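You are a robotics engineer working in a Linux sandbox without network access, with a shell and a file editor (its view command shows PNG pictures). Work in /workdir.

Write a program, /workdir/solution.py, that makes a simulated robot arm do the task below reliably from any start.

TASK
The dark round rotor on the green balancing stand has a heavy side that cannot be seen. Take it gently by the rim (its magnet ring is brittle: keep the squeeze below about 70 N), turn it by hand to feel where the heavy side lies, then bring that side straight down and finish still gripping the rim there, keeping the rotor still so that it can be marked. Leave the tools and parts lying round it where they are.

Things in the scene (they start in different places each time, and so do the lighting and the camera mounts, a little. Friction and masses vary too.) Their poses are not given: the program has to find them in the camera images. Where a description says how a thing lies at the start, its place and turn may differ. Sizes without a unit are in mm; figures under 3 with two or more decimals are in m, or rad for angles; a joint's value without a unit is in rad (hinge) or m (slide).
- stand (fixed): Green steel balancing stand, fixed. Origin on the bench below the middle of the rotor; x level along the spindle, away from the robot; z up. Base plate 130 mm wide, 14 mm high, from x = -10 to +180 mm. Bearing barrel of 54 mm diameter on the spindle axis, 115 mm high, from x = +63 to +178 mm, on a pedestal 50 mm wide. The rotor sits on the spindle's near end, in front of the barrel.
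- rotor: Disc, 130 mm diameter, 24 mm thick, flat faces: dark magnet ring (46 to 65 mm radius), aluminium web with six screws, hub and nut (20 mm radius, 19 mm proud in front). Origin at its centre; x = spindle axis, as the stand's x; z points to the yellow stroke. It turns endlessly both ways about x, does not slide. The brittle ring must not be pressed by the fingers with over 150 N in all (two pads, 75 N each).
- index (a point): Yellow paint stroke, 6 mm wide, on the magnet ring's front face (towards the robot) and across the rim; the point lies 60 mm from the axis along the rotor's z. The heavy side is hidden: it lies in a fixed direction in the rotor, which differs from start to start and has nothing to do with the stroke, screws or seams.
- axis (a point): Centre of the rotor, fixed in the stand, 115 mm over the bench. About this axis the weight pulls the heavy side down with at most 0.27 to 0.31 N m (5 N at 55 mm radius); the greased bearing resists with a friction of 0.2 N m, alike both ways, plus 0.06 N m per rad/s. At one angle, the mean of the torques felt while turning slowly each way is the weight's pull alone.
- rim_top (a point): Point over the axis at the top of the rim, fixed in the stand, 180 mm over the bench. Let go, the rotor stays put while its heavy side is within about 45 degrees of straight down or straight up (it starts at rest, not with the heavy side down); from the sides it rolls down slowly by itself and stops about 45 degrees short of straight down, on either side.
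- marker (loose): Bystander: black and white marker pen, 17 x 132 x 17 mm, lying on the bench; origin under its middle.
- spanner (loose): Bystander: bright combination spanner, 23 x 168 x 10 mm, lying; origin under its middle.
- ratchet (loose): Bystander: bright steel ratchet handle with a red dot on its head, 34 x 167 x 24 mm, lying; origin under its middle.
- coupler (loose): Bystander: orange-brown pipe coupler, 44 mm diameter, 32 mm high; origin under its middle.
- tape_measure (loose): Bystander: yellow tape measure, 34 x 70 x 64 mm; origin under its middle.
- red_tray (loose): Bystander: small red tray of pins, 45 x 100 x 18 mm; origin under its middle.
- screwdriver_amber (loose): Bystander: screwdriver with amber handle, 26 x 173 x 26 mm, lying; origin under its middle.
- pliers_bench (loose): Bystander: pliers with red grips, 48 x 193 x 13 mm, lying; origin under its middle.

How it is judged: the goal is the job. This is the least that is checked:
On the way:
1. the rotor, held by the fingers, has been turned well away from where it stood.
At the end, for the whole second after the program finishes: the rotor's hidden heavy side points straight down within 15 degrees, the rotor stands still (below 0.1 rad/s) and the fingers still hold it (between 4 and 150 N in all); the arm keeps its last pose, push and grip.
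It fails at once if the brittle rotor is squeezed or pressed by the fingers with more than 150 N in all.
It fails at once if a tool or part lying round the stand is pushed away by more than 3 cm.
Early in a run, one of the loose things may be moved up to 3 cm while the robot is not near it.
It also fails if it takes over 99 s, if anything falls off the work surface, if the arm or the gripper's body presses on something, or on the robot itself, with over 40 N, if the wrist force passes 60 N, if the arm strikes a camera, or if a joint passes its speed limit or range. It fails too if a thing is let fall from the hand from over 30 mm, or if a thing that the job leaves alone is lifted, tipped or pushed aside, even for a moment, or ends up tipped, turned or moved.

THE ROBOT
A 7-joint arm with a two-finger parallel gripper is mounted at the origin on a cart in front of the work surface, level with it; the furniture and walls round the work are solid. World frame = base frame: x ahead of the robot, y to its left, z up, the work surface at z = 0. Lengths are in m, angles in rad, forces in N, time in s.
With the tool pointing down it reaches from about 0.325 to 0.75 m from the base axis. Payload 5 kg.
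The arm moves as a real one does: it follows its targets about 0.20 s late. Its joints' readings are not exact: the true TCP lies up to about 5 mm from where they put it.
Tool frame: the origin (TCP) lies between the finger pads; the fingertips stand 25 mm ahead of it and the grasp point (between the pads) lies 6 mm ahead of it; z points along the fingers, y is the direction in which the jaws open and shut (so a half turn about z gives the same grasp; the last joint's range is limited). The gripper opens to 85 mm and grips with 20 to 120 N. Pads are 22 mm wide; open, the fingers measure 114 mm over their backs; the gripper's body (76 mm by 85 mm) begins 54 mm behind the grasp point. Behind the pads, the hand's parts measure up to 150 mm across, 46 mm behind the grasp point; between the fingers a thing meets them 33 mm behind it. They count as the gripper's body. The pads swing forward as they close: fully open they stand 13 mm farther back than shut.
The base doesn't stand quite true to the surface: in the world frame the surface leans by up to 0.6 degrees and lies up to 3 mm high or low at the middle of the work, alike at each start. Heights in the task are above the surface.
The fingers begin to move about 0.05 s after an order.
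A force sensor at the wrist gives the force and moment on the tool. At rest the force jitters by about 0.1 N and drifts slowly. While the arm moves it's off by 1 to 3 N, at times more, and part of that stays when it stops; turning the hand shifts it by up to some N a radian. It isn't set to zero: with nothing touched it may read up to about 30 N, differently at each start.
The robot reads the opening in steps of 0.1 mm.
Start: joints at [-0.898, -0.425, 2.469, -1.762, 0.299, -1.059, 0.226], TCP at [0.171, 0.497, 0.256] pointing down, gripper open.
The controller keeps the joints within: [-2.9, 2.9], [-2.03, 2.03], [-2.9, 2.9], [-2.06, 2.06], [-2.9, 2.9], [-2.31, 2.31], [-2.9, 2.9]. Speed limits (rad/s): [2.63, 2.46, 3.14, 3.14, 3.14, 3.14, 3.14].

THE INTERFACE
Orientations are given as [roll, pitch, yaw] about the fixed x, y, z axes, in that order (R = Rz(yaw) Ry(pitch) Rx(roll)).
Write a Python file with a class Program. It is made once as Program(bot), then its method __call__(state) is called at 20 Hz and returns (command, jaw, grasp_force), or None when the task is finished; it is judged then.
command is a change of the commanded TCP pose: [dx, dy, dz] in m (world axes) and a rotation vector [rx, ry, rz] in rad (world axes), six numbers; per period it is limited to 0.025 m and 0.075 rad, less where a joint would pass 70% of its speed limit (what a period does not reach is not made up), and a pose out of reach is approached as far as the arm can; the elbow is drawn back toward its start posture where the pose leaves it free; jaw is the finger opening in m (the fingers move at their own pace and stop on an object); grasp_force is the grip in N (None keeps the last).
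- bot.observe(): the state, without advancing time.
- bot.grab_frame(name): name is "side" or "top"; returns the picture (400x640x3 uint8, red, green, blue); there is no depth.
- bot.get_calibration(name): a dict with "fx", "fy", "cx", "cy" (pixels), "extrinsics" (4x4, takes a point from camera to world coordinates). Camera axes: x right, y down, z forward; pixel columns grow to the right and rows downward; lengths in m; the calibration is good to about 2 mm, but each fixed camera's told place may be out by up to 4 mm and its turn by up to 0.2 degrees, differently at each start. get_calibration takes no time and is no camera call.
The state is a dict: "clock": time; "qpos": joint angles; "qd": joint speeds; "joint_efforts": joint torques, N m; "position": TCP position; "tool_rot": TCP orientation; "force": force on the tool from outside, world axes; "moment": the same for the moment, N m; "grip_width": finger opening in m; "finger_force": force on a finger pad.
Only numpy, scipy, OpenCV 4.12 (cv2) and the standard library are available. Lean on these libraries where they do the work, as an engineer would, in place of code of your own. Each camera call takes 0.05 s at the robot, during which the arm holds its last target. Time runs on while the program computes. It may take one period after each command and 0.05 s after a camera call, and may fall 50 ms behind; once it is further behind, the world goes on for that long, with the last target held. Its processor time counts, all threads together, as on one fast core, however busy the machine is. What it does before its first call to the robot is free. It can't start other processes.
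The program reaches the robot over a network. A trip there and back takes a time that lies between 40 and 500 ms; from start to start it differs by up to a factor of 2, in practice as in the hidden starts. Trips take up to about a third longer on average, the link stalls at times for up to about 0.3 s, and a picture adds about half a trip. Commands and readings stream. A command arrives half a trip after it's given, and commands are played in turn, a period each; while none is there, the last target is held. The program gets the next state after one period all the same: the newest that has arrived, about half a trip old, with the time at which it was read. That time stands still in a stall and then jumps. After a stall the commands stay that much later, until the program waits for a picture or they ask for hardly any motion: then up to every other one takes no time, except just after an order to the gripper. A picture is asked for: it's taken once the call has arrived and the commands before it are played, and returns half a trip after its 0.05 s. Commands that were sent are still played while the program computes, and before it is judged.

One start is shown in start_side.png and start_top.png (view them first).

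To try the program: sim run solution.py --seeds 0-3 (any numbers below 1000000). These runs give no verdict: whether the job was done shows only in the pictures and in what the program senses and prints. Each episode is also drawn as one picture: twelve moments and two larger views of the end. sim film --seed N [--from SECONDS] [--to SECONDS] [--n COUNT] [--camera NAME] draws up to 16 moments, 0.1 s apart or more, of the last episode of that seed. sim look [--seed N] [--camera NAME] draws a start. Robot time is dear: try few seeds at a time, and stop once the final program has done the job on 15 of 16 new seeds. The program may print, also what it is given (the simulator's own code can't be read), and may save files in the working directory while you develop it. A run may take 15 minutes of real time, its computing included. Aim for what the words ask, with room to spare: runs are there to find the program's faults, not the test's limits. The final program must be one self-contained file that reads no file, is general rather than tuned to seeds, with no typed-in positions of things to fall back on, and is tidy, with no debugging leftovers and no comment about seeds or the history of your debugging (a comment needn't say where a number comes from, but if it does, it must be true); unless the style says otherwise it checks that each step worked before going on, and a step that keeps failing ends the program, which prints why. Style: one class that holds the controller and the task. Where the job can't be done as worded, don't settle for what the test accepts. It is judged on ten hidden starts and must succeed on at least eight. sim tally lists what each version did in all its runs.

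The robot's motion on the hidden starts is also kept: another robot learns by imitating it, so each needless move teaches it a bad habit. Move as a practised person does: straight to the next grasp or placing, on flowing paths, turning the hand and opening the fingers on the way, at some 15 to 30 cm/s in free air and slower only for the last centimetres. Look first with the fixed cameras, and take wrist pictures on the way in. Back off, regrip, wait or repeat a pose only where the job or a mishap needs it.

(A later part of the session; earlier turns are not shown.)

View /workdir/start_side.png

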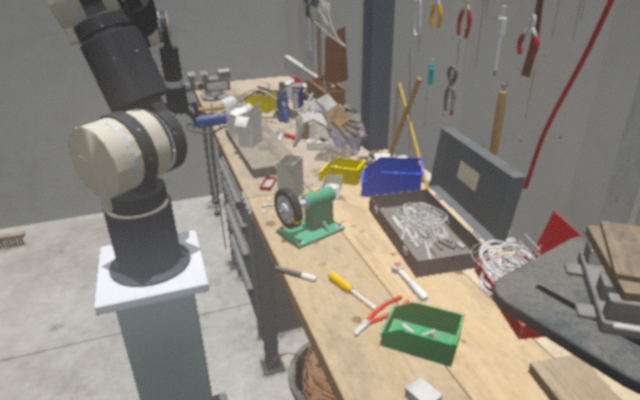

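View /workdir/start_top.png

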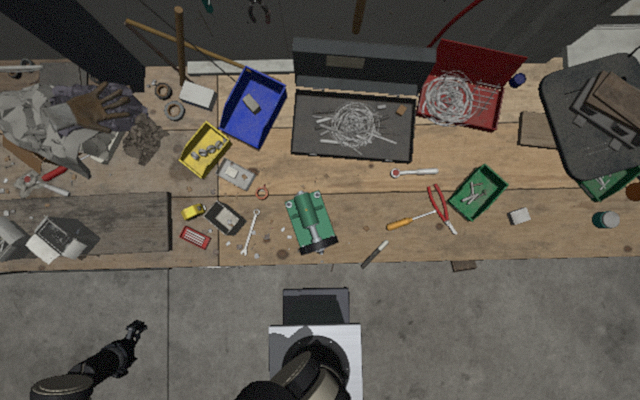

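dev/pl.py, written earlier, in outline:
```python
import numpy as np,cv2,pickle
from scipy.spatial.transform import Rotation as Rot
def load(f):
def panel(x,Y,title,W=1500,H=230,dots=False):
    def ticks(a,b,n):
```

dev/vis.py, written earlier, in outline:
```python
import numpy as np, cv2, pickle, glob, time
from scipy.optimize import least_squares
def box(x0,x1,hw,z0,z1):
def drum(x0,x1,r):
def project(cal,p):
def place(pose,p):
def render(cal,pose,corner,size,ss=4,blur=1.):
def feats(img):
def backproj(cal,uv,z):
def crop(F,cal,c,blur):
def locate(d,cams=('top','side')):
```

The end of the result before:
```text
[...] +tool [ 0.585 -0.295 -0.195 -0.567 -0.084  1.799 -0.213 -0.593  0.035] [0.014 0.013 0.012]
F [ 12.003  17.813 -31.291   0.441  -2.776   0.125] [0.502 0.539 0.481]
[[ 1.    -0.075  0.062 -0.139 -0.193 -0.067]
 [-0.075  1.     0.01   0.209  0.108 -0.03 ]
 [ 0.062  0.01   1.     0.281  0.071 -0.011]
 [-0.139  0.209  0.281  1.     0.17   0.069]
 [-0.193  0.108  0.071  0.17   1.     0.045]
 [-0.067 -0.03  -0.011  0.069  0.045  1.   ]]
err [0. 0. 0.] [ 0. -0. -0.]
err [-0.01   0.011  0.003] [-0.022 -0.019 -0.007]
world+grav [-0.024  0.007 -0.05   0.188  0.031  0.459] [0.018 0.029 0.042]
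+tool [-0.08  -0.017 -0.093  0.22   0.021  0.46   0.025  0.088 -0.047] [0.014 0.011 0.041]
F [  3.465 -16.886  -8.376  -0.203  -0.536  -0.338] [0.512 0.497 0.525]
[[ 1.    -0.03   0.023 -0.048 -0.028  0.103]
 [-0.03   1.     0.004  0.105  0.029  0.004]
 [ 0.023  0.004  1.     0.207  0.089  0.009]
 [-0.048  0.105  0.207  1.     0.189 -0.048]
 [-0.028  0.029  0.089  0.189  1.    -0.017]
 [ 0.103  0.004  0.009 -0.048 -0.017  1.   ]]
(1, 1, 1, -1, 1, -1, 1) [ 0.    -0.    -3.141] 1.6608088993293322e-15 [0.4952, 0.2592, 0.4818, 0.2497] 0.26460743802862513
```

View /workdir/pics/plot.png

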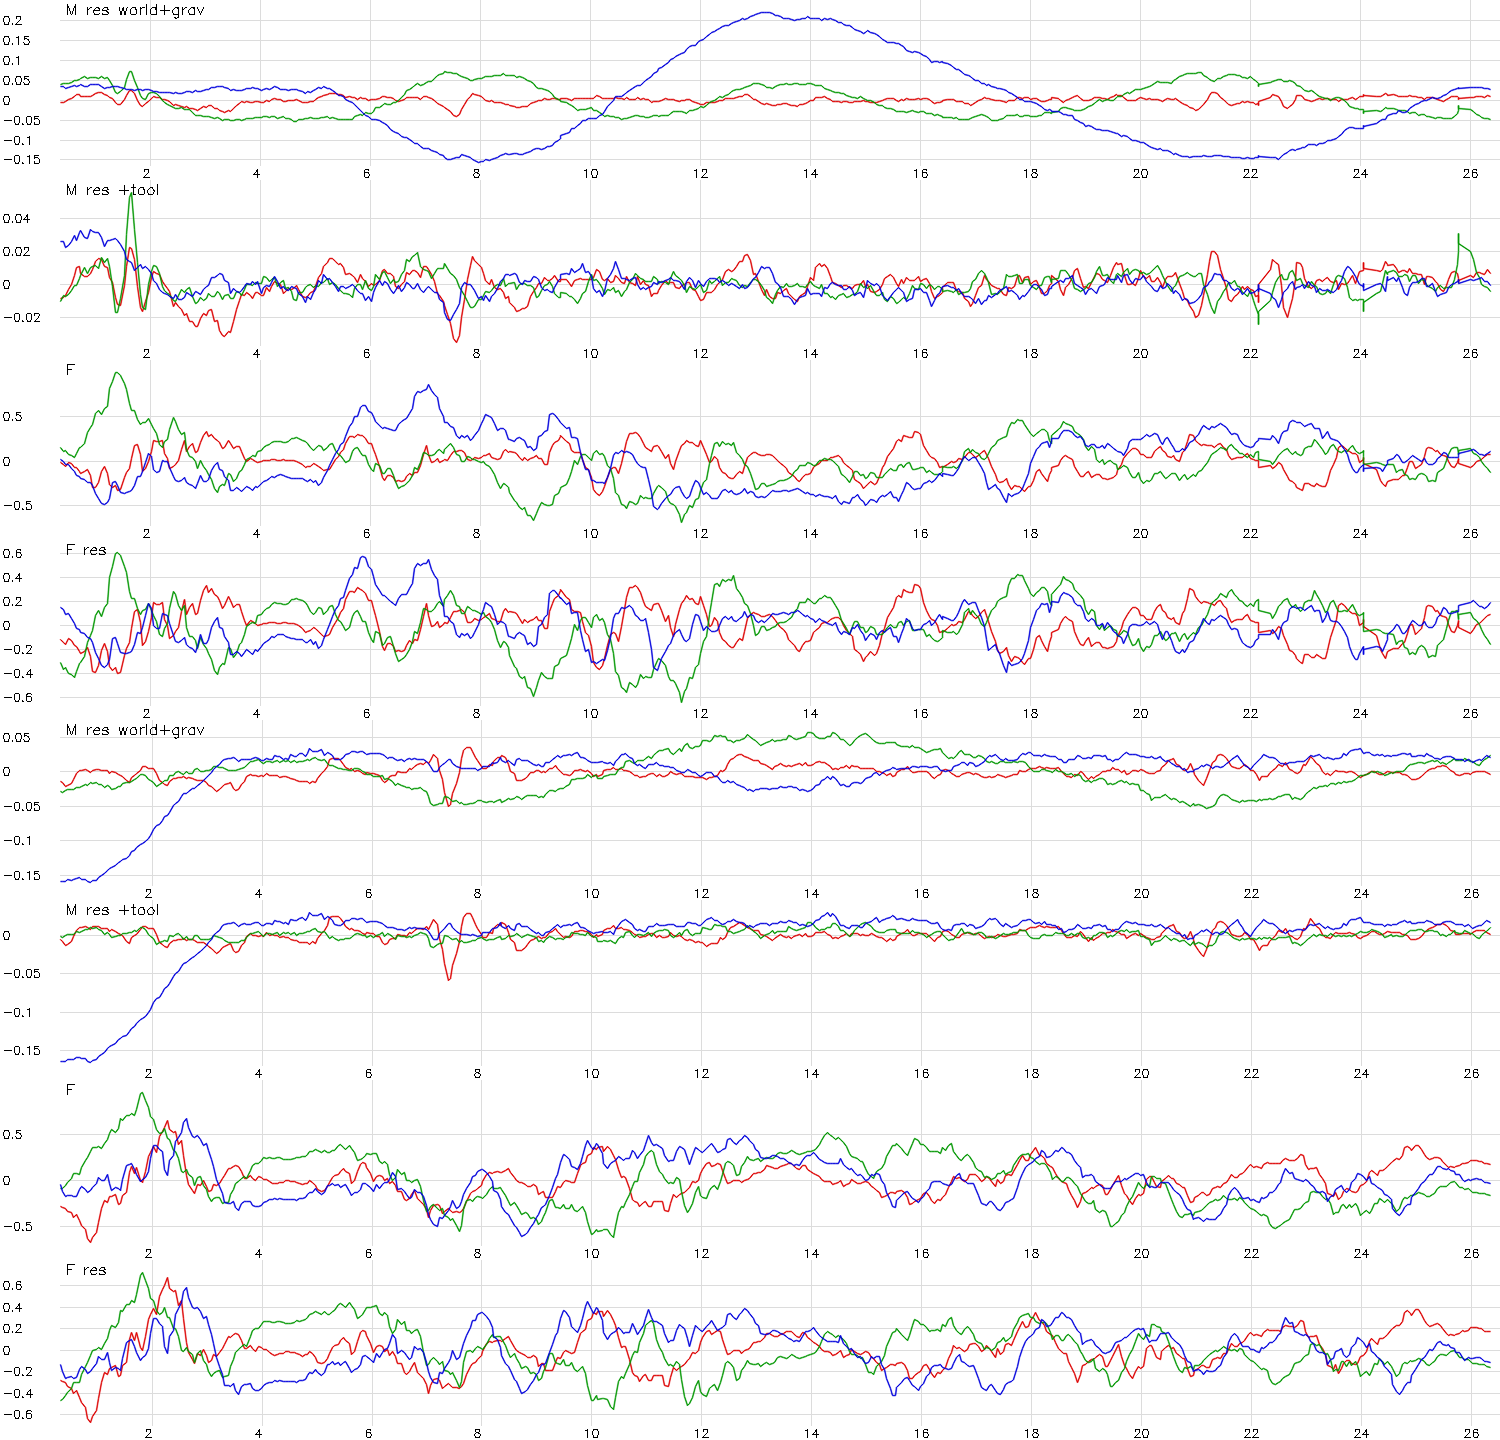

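```bash
cd /workdir; cat > dev/a3.py <<'E'
import sys; sys.path.insert(0,'dev')
from pl import *
from scipy.ndimage import uniform_filter1d as uf
ps=[]
Q=[];P=[];RR=[]
for f in ('data/e1_44.log','data/e1_53.log'):
    pose,D=load(f); t=D['clock']; R=Rot.from_euler('xyz',D['tool_rot']); Rs=Rot.from_euler('z',pose[2])
    Q.append(D['qpos']);P.append(D['position']);RR.append(R.as_matrix())
    m=np.isin(D['tag'],['go','air']); Rm=R.as_matrix()[m]; n=m.sum()
    F0=D['force'][m].mean(0); print(F0,D['moment'][0])
    A=np.concatenate([np.tile(np.eye(3),(n,1,1)),np.stack([np.cross(Rm[:,:,k],F0) for k in range(3)],2)],2)
    G=np.stack([np.cross(Rm[:,:,k],[0,0,-1.]) for k in range(3)],2)
    for name,AA in (('F0',A),('+tool',np.concatenate([A,Rm],2)),('+g',np.concatenate([A,G],2))):
        x=np.linalg.lstsq(AA.reshape(3*n,-1),D['moment'][m].ravel(),rcond=None)[0]; r=D['moment'][m]-AA@x; print(name,x.round(4).tolist(),r.std(0))
        ps.append(panel(t[m],uf(Rs.inv().apply(r),5,axis=0),'M res '+name,H=180))
    ps.append(panel(t[m],D['qpos'][m],'q',H=180))
save(ps)
Q=np.vstack(Q)[::5];P=np.vstack(P)[::5]
sg=(1, 1, 1, -1, 1, -1, 1)
R=Rot.identity(len(Q)); Rl=[]
for k in range(7):
    R=R*Rot.from_rotvec(np.outer(Q[:,k]*sg[k],[0,0,1] if k%2==0 else [0,1,0])); Rl.append(R.as_matrix())
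A=np.concatenate([np.tile(np.eye(3),(len(Q),1,1))]+Rl,2)
x=np.linalg.lstsq(A.reshape(-1,24),P.ravel(),rcond=1e-9)[0]; print(x.reshape(-1,3).round(5).tolist(),np.abs(A@x-P).max())
E
python3 dev/a3.py
```

View /workdir/pics/plot.png

```text
[  9.342  18.682 -31.288] [ 0.459 -0.571 -0.207]
F0 [0.0466, 0.1741, 0.1406, 0.0125, -0.013, 0.0491] [0.021 0.035 0.049]
+tool [-0.1871, 0.2499, 0.1511, 0.0128, -0.0164, 0.0496, 0.0976, 0.2441, -0.0625] [0.014 0.013 0.014]
+g [0.0448, 0.0923, 0.3907, 0.0032, -0.0286, 0.0345, 0.0027, 0.5072, 0.6572] [0.014 0.012 0.01 ]
[  3.023 -17.249  -8.121] [-0.182  0.061 -0.212]
F0 [0.0822, 0.0295, -0.0523, -0.0122, -0.0011, 0.0242] [0.029 0.068 0.077]
+tool [0.3062, 0.122, -0.0511, -0.0131, 0.0027, 0.0249, -0.0486, -0.2378, -0.0874] [0.031 0.017 0.078]
+g [0.0114, -0.0058, 0.1131, 0.0166, 0.0114, 0.0052, -0.0007, -0.0439, 0.7023] [0.014 0.01  0.009]
[[0.0, 0.0, 0.18132], [-0.0, 0.05525, 0.18132], [-0.0, 0.05525, 0.21059], [-0.0, -0.04783, 0.21059], [-0.0, -0.04783, 0.17011], [-0.0, -0.0346, 0.17011], [0.0, -0.0346, 0.17395], [-0.0, 0.0, 0.17395]] 2.2343238370581275e-15
```

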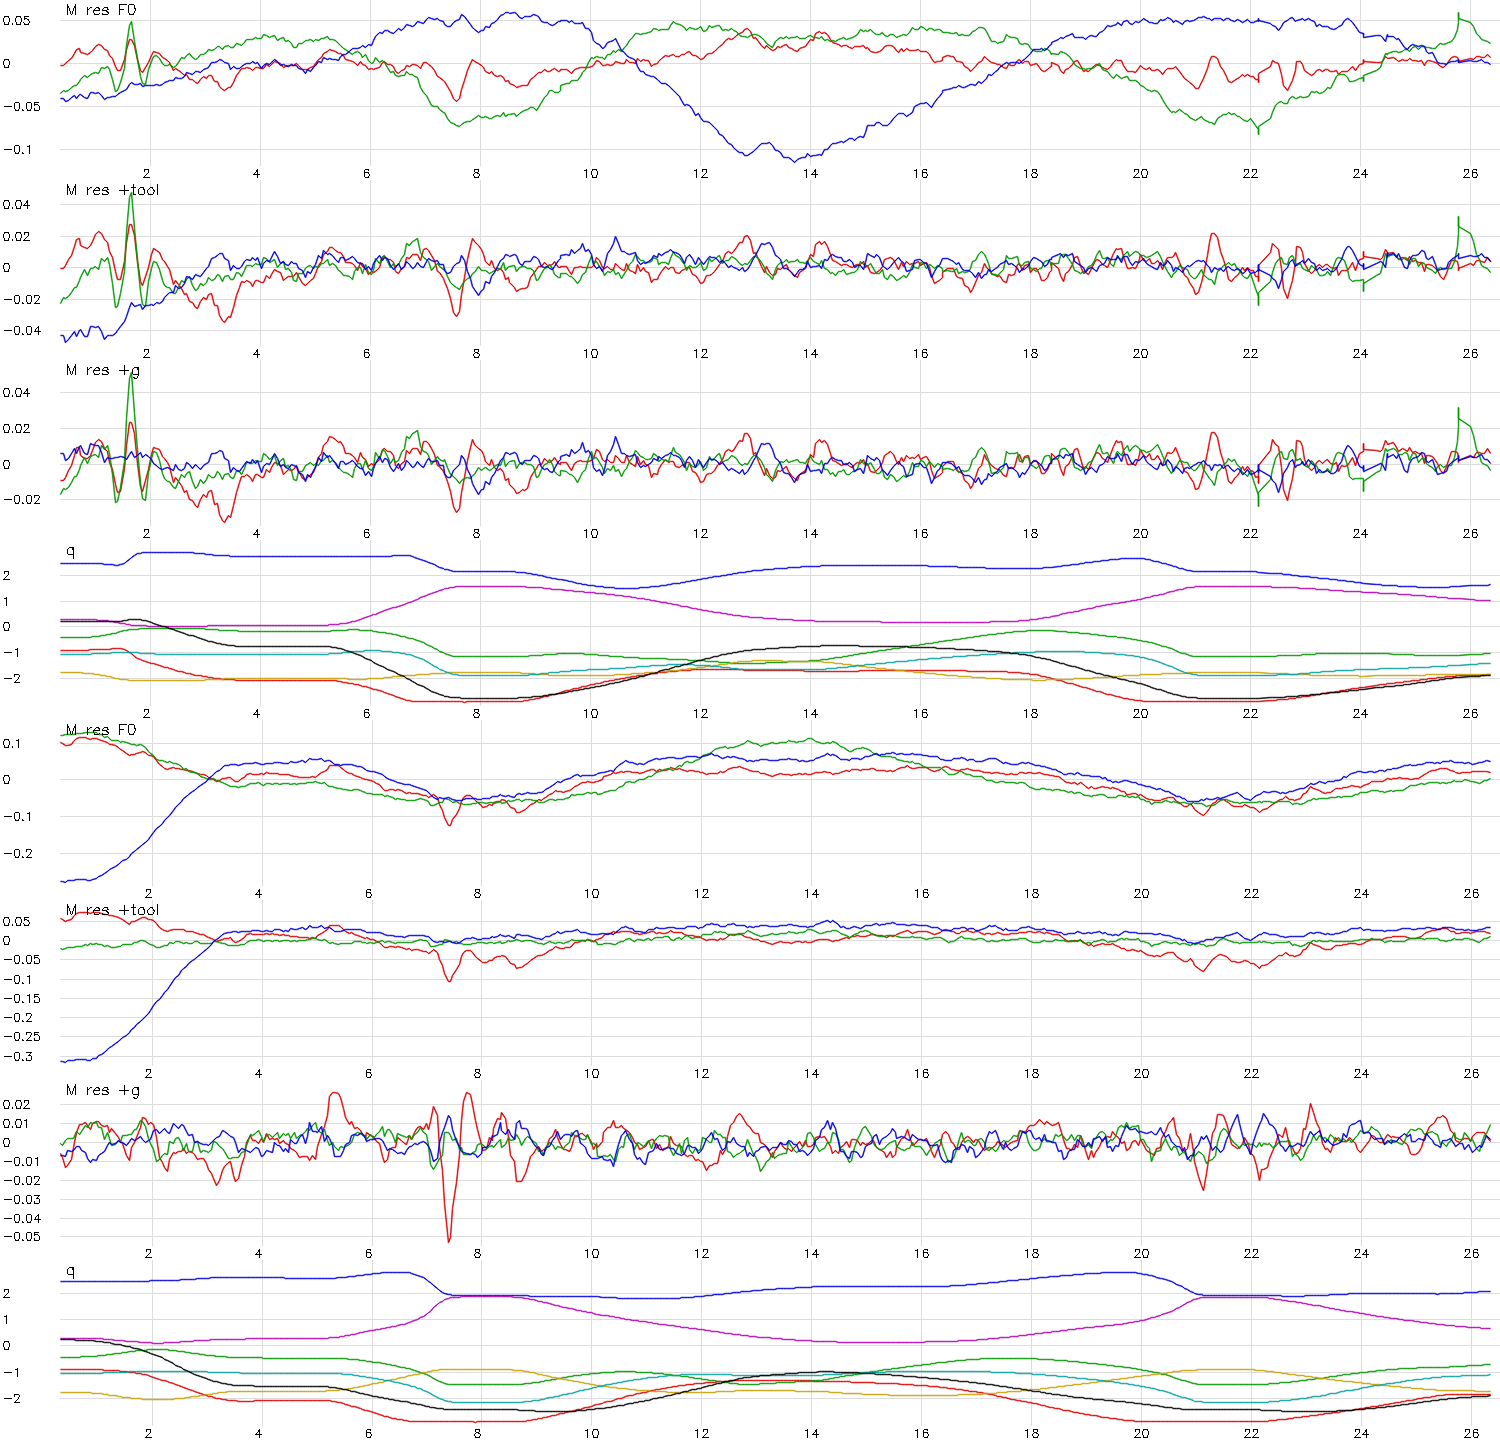

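```bash
cd /workdir; cat > dev/a4.py <<'E'
import sys; sys.path.insert(0,'dev')
from pl import *
pose,D=load('data/e1_53.log'); t=D['clock']; R=Rot.from_euler('xyz',D['tool_rot']); Rs=Rot.from_euler('z',pose[2])
m=np.isin(D['tag'],['close','probe','turn']); i0=np.where(m)[0][0]
F=R.inv().apply(D['force']-D['force'][i0-10:i0].mean(0));M=R.inv().apply(D['moment']-D['moment'][i0-10:i0].mean(0))
save([panel(t[m],F[m],'F tool'),panel(t[m],M[m],'M tool'),panel(t[m],np.c_[D['grip_width']*1e3,D['finger_force'],D['jaw']*1e3][m],'w, ff, jaw'),
panel(t[m],R.inv().apply(D['position']-D['position'][i0])[m]*1e3,'dp'),panel(t[m],(D['joint_efforts']-D['joint_efforts'][i0])[m],'tau')])
print(np.c_[F,M][m][::12])
E
python3 dev/a4.py; cp pics/plot.png pics/plot2.png
cat > dev/a5.py <<'E'
import sys; sys.path.insert(0,'dev')
from pl import *
pose,D=load('data/e1_53.log'); t=D['clock'];m=np.isin(D['tag'],['go','air'])
save([panel(t[m],np.c_[D['joint_efforts'][m,k]],'tau%d'%k,H=150) for k in range(7)]+[panel(t[m],D['qd'][m],'qd')])
E
python3 dev/a5.py
```

View /workdir/pics/plot2.png

View /workdir/pics/plot.png

```text
[[ -0.004   0.009  -0.042   0.003  -0.004   0.   ]
 [  0.093   0.013   0.093  -0.01    0.001  -0.003]
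 [ -0.748  20.364  -0.332  -3.652  -0.087   0.007]
 [ -4.154  27.108   9.81   -4.714  -0.815   0.045]
 [ -4.692  27.249  10.576  -4.77   -0.873   0.046]
 [ -4.7    27.337  11.239  -4.782  -0.919   0.056]
 [ -4.699  27.694  11.244  -4.87   -0.953   0.048]
 [ -1.339  22.605  -3.49   -4.009  -0.297   0.033]
 [  0.606  31.602  15.845  -5.54    0.035  -0.045]
 [ -7.11   35.624  21.287  -6.243  -1.355   0.054]
 [ -1.728  26.204  -0.741  -4.558  -0.339   0.024]
 [ -3.793  30.535   9.642  -5.357  -0.731   0.05 ]
 [ -7.647  32.059  42.12   -5.362  -1.403   0.096]
 [ -1.789  24.946  -6.858  -4.159  -0.375   0.052]
 [  0.485  19.338 -22.702  -3.2    -0.077  -0.014]
 [ -2.809  27.679  13.476  -4.718  -0.638  -0.009]
 [  0.871  30.916   4.598  -5.347   0.023  -0.033]
 [  5.231  21.607 -14.19   -3.627   0.716  -0.014]
 [ 10.44   15.805 -38.862  -2.658   1.567  -0.071]
 [ 11.182  14.696 -41.166  -2.441   1.812  -0.042]
 [  9.253  14.513 -41.527  -2.407   1.464  -0.004]
 [  4.772  17.246 -36.719  -3.01    0.788  -0.003]
 [ -3.604  25.77    3.482  -4.654  -0.658   0.052]
 [ -7.939  32.966  29.644  -5.741  -1.425   0.114]]
```

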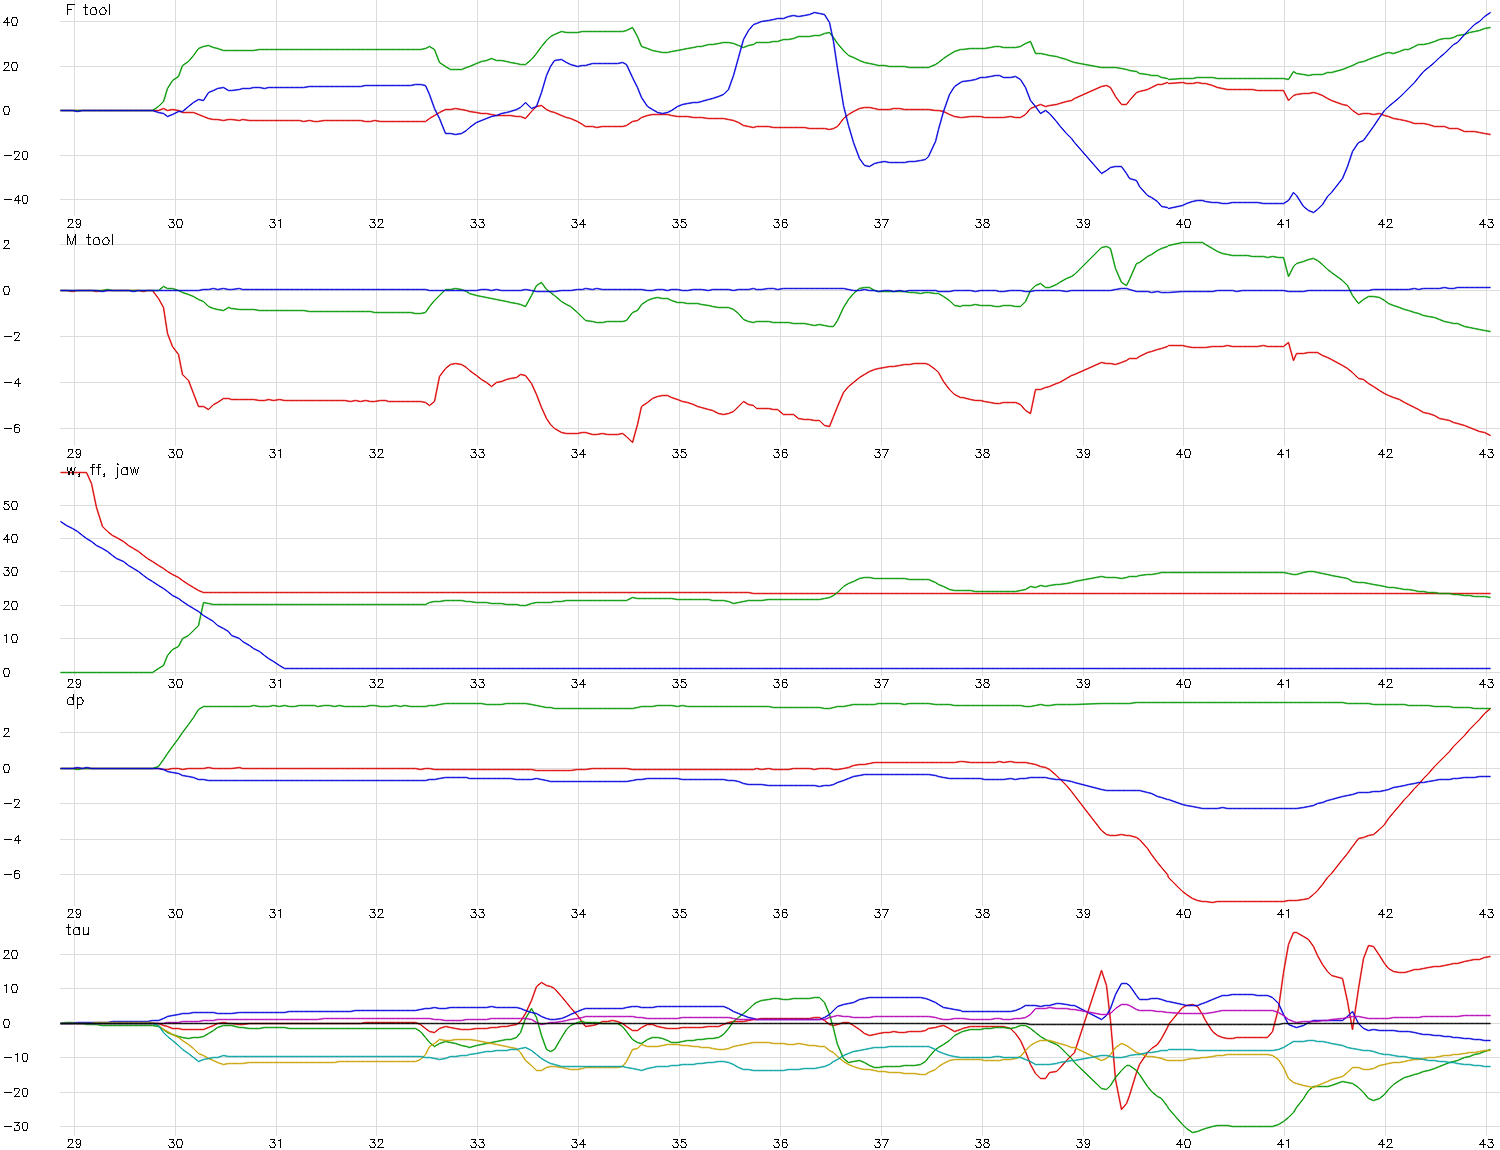

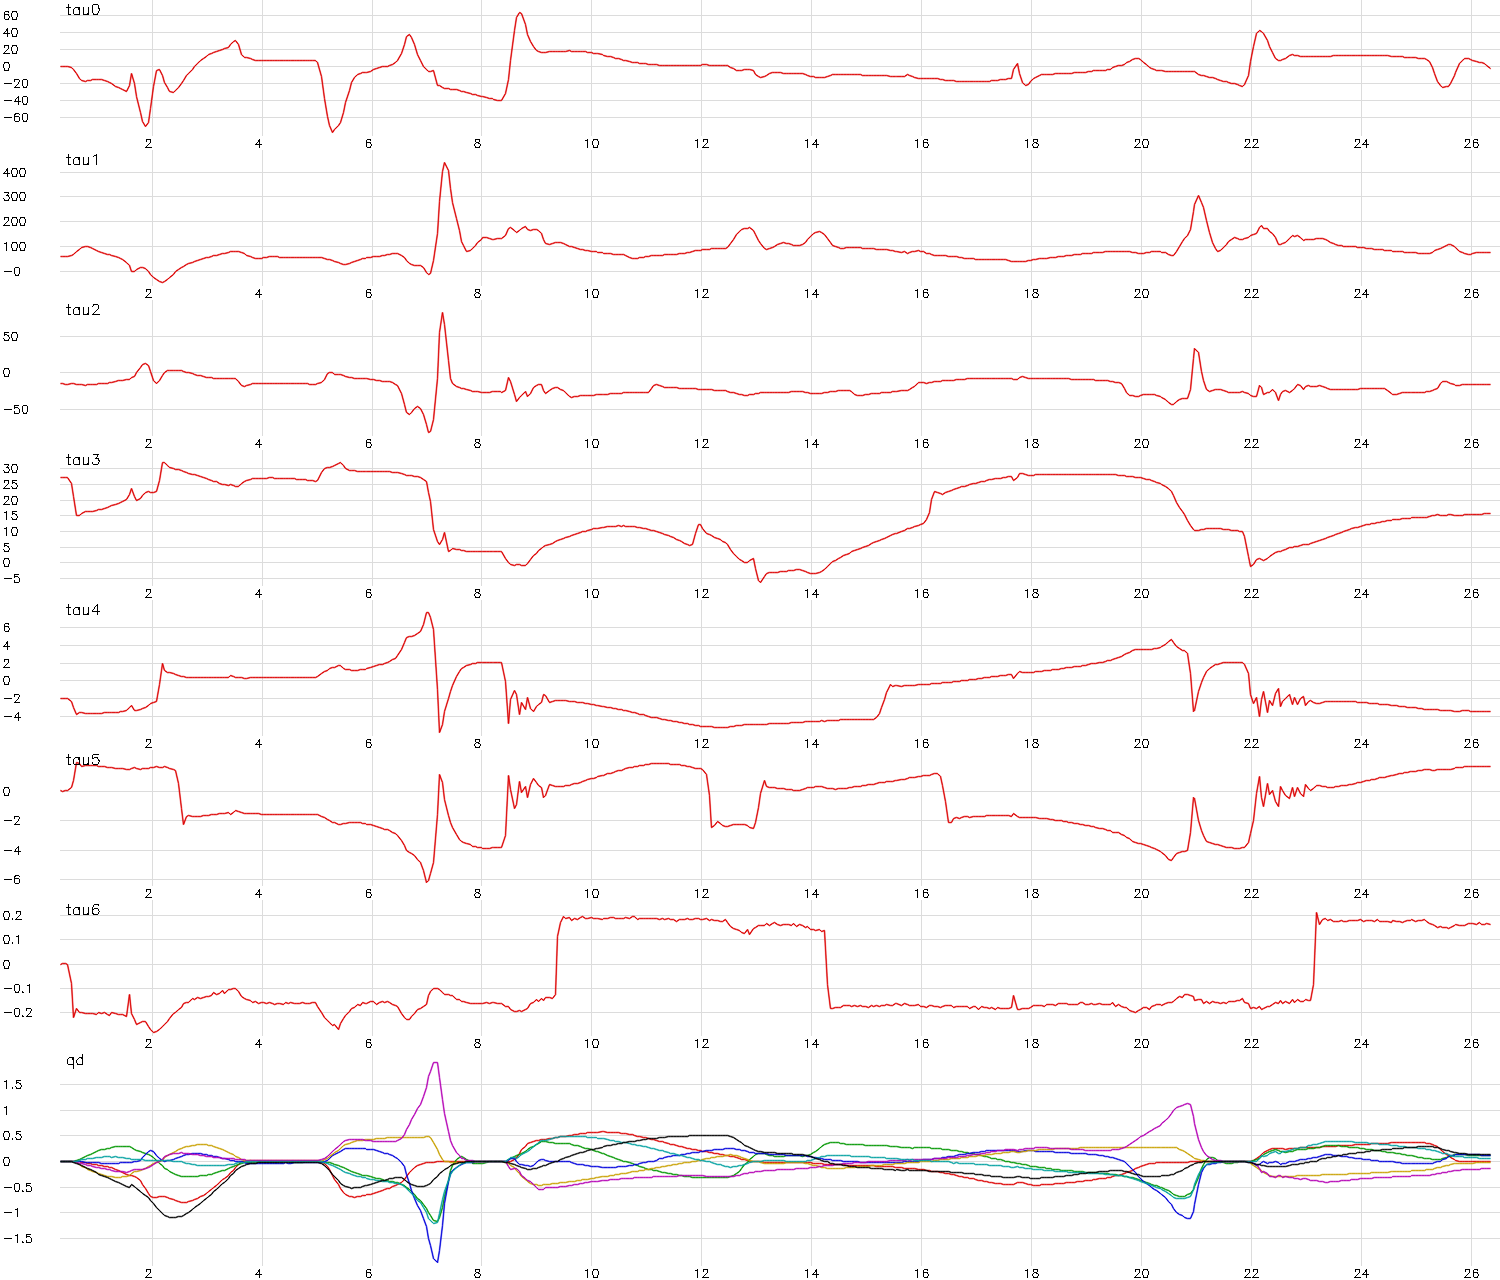

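```bash
cd /workdir; cat > dev/kin.py <<'E'
import sys; sys.path.insert(0,'dev')
from pl import *
SG=(1,1,1,-1,1,-1,1); OFF=np.array([[0,.1105,0],[0,0,.42118],[0,-.09566,0],[0,0,.34022],[0,-.0692,0],[0,0,.3479],[0,0,0]])
LIM=np.array([2.9,2.03,2.9,2.06,2.9,2.31,2.9]); Q0=np.array([-0.898,-0.425,2.469,-1.762,0.299,-1.059,0.226])
def fk(q):
    R=np.eye(3); p=np.array([0,0,.36264]); ax=[];o=[]
    for k in range(7):
        a=np.array([0,0,1.] if k%2==0 else [0,1.,0])*SG[k]; ax.append(R@a); o.append(p)
        R=R@cv2.Rodrigues(a*q[k])[0]; p=p+R@OFF[k]
    ax=np.array(ax);o=np.array(o)
    return p,R@np.diag([-1,-1,1.]),np.vstack([np.cross(ax,p-o).T,ax.T]),o
def step(q,p,R,kn=.02):
    for it in range(3):
        pp,RR,J,_=fk(q); e=np.r_[p-pp,cv2.Rodrigues(R@RR.T)[0].ravel()]
        free=np.ones(7,bool)
        for _ in range(3):
            Jf=J*free; Ji=Jf.T@np.linalg.inv(Jf@Jf.T+1e-5*np.eye(6))
            dq=Ji@e+((np.eye(7)-Ji@Jf)@((Q0-q)*free)*kn if it==0 else 0)
            bad=(np.abs(q+dq)>LIM)&free
            if not bad.any(): break
            free&=~bad
        q=np.clip(q+dq,-LIM,LIM)
    return q
if __name__=='__main__':
  for f in ('data/e1_53.log','data/e1_44.log'):
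    pose,D=load(f); m=np.isin(D['tag'],['go','air']); R=Rot.from_euler('xyz',D['tool_rot'][m]).as_matrix(); P=D['position'][m]
    print(np.abs(fk(D['qpos'][50])[0]-P[50]).max())
    for kn in (0,.002,.005,.01,.02,.05,.1):
        q=D['qpos'][0]; E=[]
        for i in range(len(P)): q=step(q,P[i],R[i],kn); E.append(q-D['qpos'][i])
        print(kn,np.abs(E).mean(),np.abs(E).max())
E
python3 dev/kin.py
python3 - <<'E'
import pickle,cv2,numpy as np
d=pickle.load(open('/workdir/data/s001_890.pkl','rb'))
a=cv2.resize(d['top'][150:280,160:290,::-1],None,fx=6,fy=6,interpolation=cv2.INTER_CUBIC);b=cv2.resize(d['side'][120:250,230:360,::-1],None,fx=6,fy=6,interpolation=cv2.INTER_CUBIC)
cv2.imwrite('/workdir/pics/crop.png',np.hstack([a,b]))
E
```

View /workdir/pics/crop.png

```text
1.3522540274535366e-05
0 0.26048232610586086 1.0175530661365968
0.002 0.2091930030329155 0.8961496512478907
0.005 0.10744023936499479 0.5295737790359335
0.01 0.027930287751249075 0.15555907958200677
0.02 0.1119768878799088 0.44994140061298005
0.05 0.17637551764405418 0.8467670455412297
0.1 0.18809405336660404 0.9569357645555021
1.286553457846562e-05
0 0.20707062704525997 1.103408230535042
0.002 0.11945583894945035 0.7919926951797862
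0.005 0.06811722098673965 0.3548949758826041
0.01 0.06432816834487644 0.4589392328617372
0.02 0.13803554361966874 0.8605344071796717
0.05 0.19107069898095197 1.0757088355148245
0.1 0.19993651915699115 1.109773839250848
```

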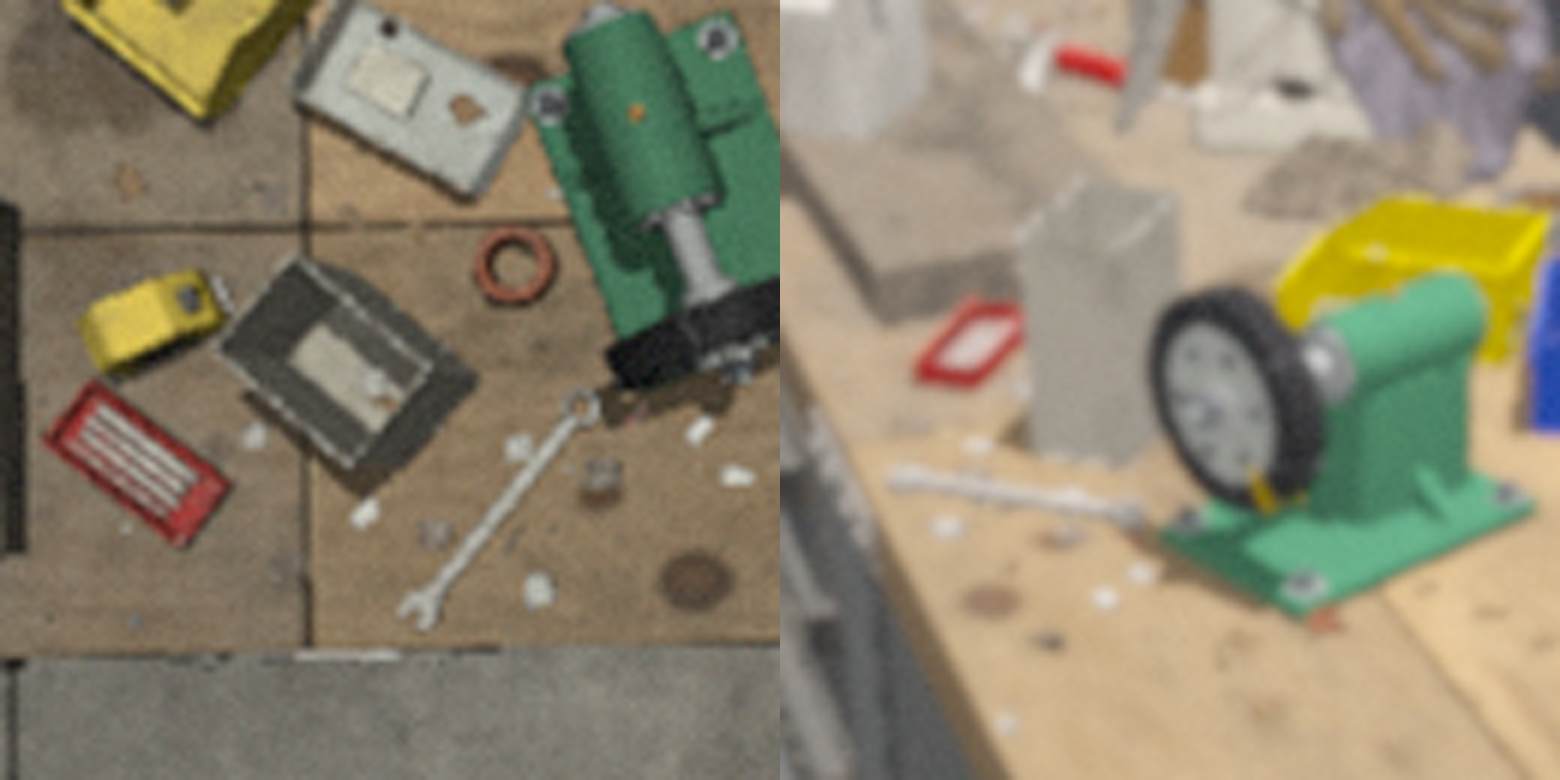

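```bash
cd /workdir; cat > dev/rng.py <<'E'
import sys; sys.path.insert(0,'dev')
from kin import *
from vis import project,backproj
d=pickle.load(open('data/s001_890.pkl','rb'))
for z in (.12,.14,.16,.18):
    P=np.array([backproj(d['top_cal'],(160+u/6-.4,150+v/6-.4),z) for u,v in [(432,368),(350,468),(218,345),(298,257)]]); print(z,P[:,:2].ravel(),((project(d['side_cal'],P)-[230,120]+.4)*6+[780,0]).round().ravel())
def at(c,yaw,th,r=.064,flip=0):
    R=Rot.from_euler('z',yaw)*Rot.from_euler('x',th); return c+R.apply([0,0,r]),R*Rot.from_euler('xyz',[np.pi,0,np.pi/2-flip*np.pi])
for x,y,yaw in [(.43,0,0),(.43,-.11,-.45),(.43,-.11,.1),(.43,.1,.45),(.43,.1,-.1),(.54,-.11,-.45),(.54,-.11,.1),(.54,.1,.45),(.54,.1,-.1),(.48,0,.35),(.48,0,-.35)]:
    c=np.array([x,y,.115]); q=Q0.copy(); p0,R0,_,_=fk(q); R0=Rot.from_matrix(R0); a=-.85
    p1,R1=at(c,yaw,a,.13); rv=(R1*R0.inv()).as_rotvec(); mx=np.zeros(7)
    for u in np.linspace(0,1,50):
        r=np.hypot(*p0[:2])*(1-u)+u*np.hypot(*p1[:2]); az=np.arctan2(p0[1],p0[0])*(1-u)+u*np.arctan2(p1[1],p1[0])
        q=step(q,np.array([r*np.cos(az),r*np.sin(az),p0[2]*(1-u)+u*p1[2]]),(Rot.from_rotvec(u*rv)*R0).as_matrix(),.01); mx=np.maximum(mx,abs(q)/LIM)
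    p,R=at(c,yaw,a)
    for i in range(50): q=step(q,p,R.as_matrix(),.01)
    out=[];first=None
    for th in np.arange(a,1.11,.02):
        p,R=at(c,yaw,th); qn=step(q,p,R.as_matrix(),.01); sp=abs(qn-q).max()/.02; q=qn
        if first is None and (abs(q)>LIM-.003).any(): first=(round(th,2),int(np.argmax(abs(q)-LIM))+1)
        out.append((th,sp,np.linalg.norm(fk(q)[0]-p)))
    out=np.array(out); print((x,y,yaw),'appr',mx.max().round(2),mx.argmax()+1,'first lim',first,'sp',out[1::8,1].round(1),'err',out[:,2].max().round(4),q.round(1))
E
python3 dev/rng.py
```

```text
0.12 [0.516 0.237 0.464 0.281 0.53  0.35  0.576 0.307] [1106.  280. 1003.  266. 1075.  209. 1165.  222.]
0.14 [0.515 0.233 0.464 0.276 0.529 0.344 0.574 0.302] [1106.  252. 1003.  239. 1075.  183. 1164.  196.]
0.16 [0.514 0.229 0.464 0.272 0.528 0.339 0.573 0.297] [1105.  224. 1003.  211. 1074.  156. 1163.  169.]
0.18 [0.514 0.225 0.464 0.267 0.527 0.333 0.571 0.292] [1104.  195. 1003.  182. 1074.  129. 1162.  142.]
(0.43, 0, 0) appr 0.91 3 first lim (np.float64(-0.71), 4) sp [ 1.   0.8  0.7  0.9  0.7  0.7  0.7  0.9  1.1 13.4  0.6  0.6  0.6] err 0.3305 [-2.1  0.9  2.6 -2.1  0.3 -1.3 -0.9]
(0.43, -0.11, -0.45) appr 0.89 3 first lim (np.float64(0.03), 4) sp [ 0.9  0.9  0.9  0.9  2.7  2.1  1.5  1.3  1.8  3.6 17.8  0.3  0.9] err 0.1266 [-2.9 -1.4  2.1 -1.9  1.9 -2.  -2.7]
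(0.43, -0.11, 0.1) appr 0.99 4 first lim None sp [0. 0. 0. 0. 0. 0. 0. 0. 0. 0. 0. 0. 0.] err 0.2091 [-1.6 -0.8  2.6 -2.  -0.1 -1.1 -0.6]
(0.43, 0.1, 0.45) appr 0.99 4 first lim None sp [0.9 0.9 0.9 1.6 2.  2.4 0.7 0.5 0.6 1.2 0.9 1.  1. ] err 0.3456 [-1.8  1.2  2.6 -2.   0.3 -1.7 -0.9]
(0.43, 0.1, -0.1) appr 0.91 3 first lim None sp [0.9 0.9 0.9 0.9 0.9 0.7 0.8 1.  1.4 7.4 0.6 0.6 0.6] err 0.2587 [-1.8  0.9  2.4 -2.1  0.  -1.1 -0.7]
(0.54, -0.11, -0.45) appr 0.9 3 first lim (np.float64(0.47), 1) sp [0.9 0.8 0.8 0.7 0.6 0.9 1.1 1.8 2.8 2.5 1.4 0.9 0.9] err 0.1052 [-2.9 -1.3  2.2 -1.8  2.  -1.9 -2.6]
(0.54, -0.11, 0.1) appr 0.92 4 first lim (np.float64(0.35), 1) sp [ 0.9  0.9  0.9  1.1  1.3  1.3  1.5  2.2  2.5 12.4  0.7  0.2  0.1] err 0.078 [-2.9 -1.5  1.8 -1.3  1.8 -2.1 -2.7]
(0.54, 0.1, 0.45) appr 0.91 3 first lim (np.float64(1.03), 1) sp [0.9 0.8 0.8 1.1 1.3 1.3 1.5 1.2 0.9 0.9 1.  2.2 5.7] err 0.0 [-2.9 -1.5  2.2 -0.8  1.7 -2.  -2.4]
(0.54, 0.1, -0.1) appr 0.91 3 first lim (np.float64(0.23), 3) sp [0.9 0.9 0.8 0.8 0.7 0.8 1.1 1.8 1.9 1.6 1.3 1.8 1.9] err 0.0 [-2.9 -1.1  2.5 -1.5  1.6 -1.6 -2.6]
(0.48, 0, 0.35) appr 1.0 4 first lim None sp [0.9 0.9 1.6 2.1 2.6 0.6 0.6 1.9 0.9 0.8 0.9 0.9 1. ] err 0.1911 [-1.3  1.6  1.9 -1.4 -0.5 -1.9 -1.4]
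(0.48, 0, -0.35) appr 0.9 3 first lim None sp [0.9 0.9 0.9 0.8 0.7 0.8 1.3 1.8 2.5 3.1 2.5 3.4 5.1] err 0.0 [-2.9 -1.6  1.9 -1.9  2.  -2.3 -2.8]
```

```bash
cd /workdir; python3 - <<'E'
s=open('dev/kin.py').read()
a=s.index('def step'); b=s.index('if __name__')
s=s[:a]+'''def step(q,p,R,kn=.01):
    for it in range(3):
        pp,RR,J,_=fk(q); e=np.r_[p-pp,cv2.Rodrigues(R@RR.T)[0].ravel()]
        free=np.ones(7,bool); fix=np.zeros(7)
        for _ in range(3):
            Jf=J*free; Ji=Jf.T@np.linalg.inv(Jf@Jf.T+1e-4*np.eye(6))
            dq=fix+Ji@(e-J@fix)+((np.eye(7)-Ji@Jf)@((Q0-q)*free)*kn if it==0 else 0)
            over=(np.abs(q+dq)-LIM)*free
            if over.max()<=0: break
            k=over.argmax(); free[k]=False; fix[k]=np.sign(q[k])*LIM[k]-q[k]
        q=np.clip(q+np.clip(dq,-.1,.1),-LIM,LIM)
    return q
'''+s[b:].replace("(0,.002,.005,.01,.02,.05,.1)","(.006,.008,.01,.012)")
open('dev/kin.py','w').write(s)
s=open('dev/rng.py').read()
s=s.replace("for z in (.12,.14,.16,.18)","for z in ()").replace("(round(th,2),","(round(float(th),2),")
open('dev/rng.py','w').write(s)
E
python3 dev/kin.py; python3 dev/rng.py
```

```text
1.3522540274535366e-05
0.006 0.08256113858229776 0.4176407969043693
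0.008 0.045471220326475374 0.2268278683501298
0.01 0.02861659543039557 0.15691804940826937
0.012 0.04341586123268045 0.20047088619928322
1.286553457846562e-05
0.006 0.061396378343547914 0.25728624732116545
0.008 0.05760805607218034 0.36250975983620815
0.01 0.06596056977357082 0.4632446743070472
0.012 0.08569266390221575 0.5523849389721437
(0.43, 0, 0) appr 0.91 3 first lim (-0.73, 4) sp [1.  0.7 0.7 0.9 1.2 1.6 1.9 2.2 1.9 2.3 2.2 2.9 4.1] err 0.0343 [-2.9 -1.6  1.9 -1.6  1.9 -2.3 -2.9]
(0.43, -0.11, -0.45) appr 0.89 3 first lim (-0.33, 4) sp [0.9 0.9 0.9 0.9 2.7 2.  1.5 1.3 1.8 3.3 5.  5.  5. ] err 0.0392 [-2.9 -1.3  1.8 -2.   1.7 -1.9 -2.8]
(0.43, -0.11, 0.1) appr 1.0 3 first lim (-0.85, 3) sp [0.9 0.9 1.  1.2 1.5 1.7 2.1 1.7 2.3 3.  5.  5.  5. ] err 0.0726 [-2.9 -1.3  2.  -1.6  1.4 -1.9 -2.8]
(0.43, 0.1, 0.45) appr 1.0 3 first lim (-0.85, 3) sp [0.9 0.8 0.9 1.1 1.4 1.7 1.9 1.9 1.4 1.  1.  1.4 1.5] err 0.0503 [-2.9 -1.1  2.7 -1.3  1.2 -1.7 -2.6]
(0.43, 0.1, -0.1) appr 0.91 3 first lim (-0.23, 4) sp [0.9 0.9 0.9 0.9 1.4 1.3 1.8 2.4 2.6 2.2 1.6 2.1 2.2] err 0.026 [-2.9 -1.1  2.6 -1.9  1.6 -1.6 -2.9]
(0.54, -0.11, -0.45) appr 0.9 3 first lim (0.29, 3) sp [0.9 0.8 0.8 0.7 0.6 0.9 1.1 1.5 2.8 2.6 5.  5.  5. ] err 0.0195 [-2.9 -1.4  1.8 -1.8  1.9 -2.  -2.6]
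(0.54, -0.11, 0.1) appr 0.92 4 first lim (0.05, 3) sp [0.9 0.8 0.9 1.1 1.3 1.3 1.5 2.2 2.5 8.7 5.  5.  5. ] err 0.0482 [-2.9 -1.3  2.  -1.4  1.5 -1.8 -2.5]
(0.54, 0.1, 0.45) appr 0.91 3 first lim (-0.03, 3) sp [0.9 0.8 0.8 1.1 1.3 1.3 1.5 1.2 0.9 0.9 1.  2.2 5.6] err 0.0 [-2.9 -1.5  2.2 -0.8  1.7 -2.  -2.4]
(0.54, 0.1, -0.1) appr 0.91 3 first lim (0.23, 3) sp [0.9 0.9 0.8 0.8 0.7 0.8 1.1 1.8 1.9 1.6 1.3 1.8 1.9] err 0.0 [-2.9 -1.1  2.6 -1.5  1.6 -1.6 -2.6]
(0.48, 0, 0.35) appr 1.0 3 first lim (-0.85, 3) sp [0.9 0.9 1.  1.2 1.5 2.  1.9 1.4 1.  1.6 1.8 3.  6. ] err 0.0463 [-2.9 -1.5  2.  -1.1  1.8 -2.2 -2.7]
(0.48, 0, -0.35) appr 0.9 3 first lim (0.35, 3) sp [0.9 0.9 0.9 0.8 0.7 0.8 1.3 1.8 2.5 2.8 2.4 3.3 4.8] err 0.0 [-2.9 -1.5  2.  -1.9  2.  -2.2 -2.8]
```

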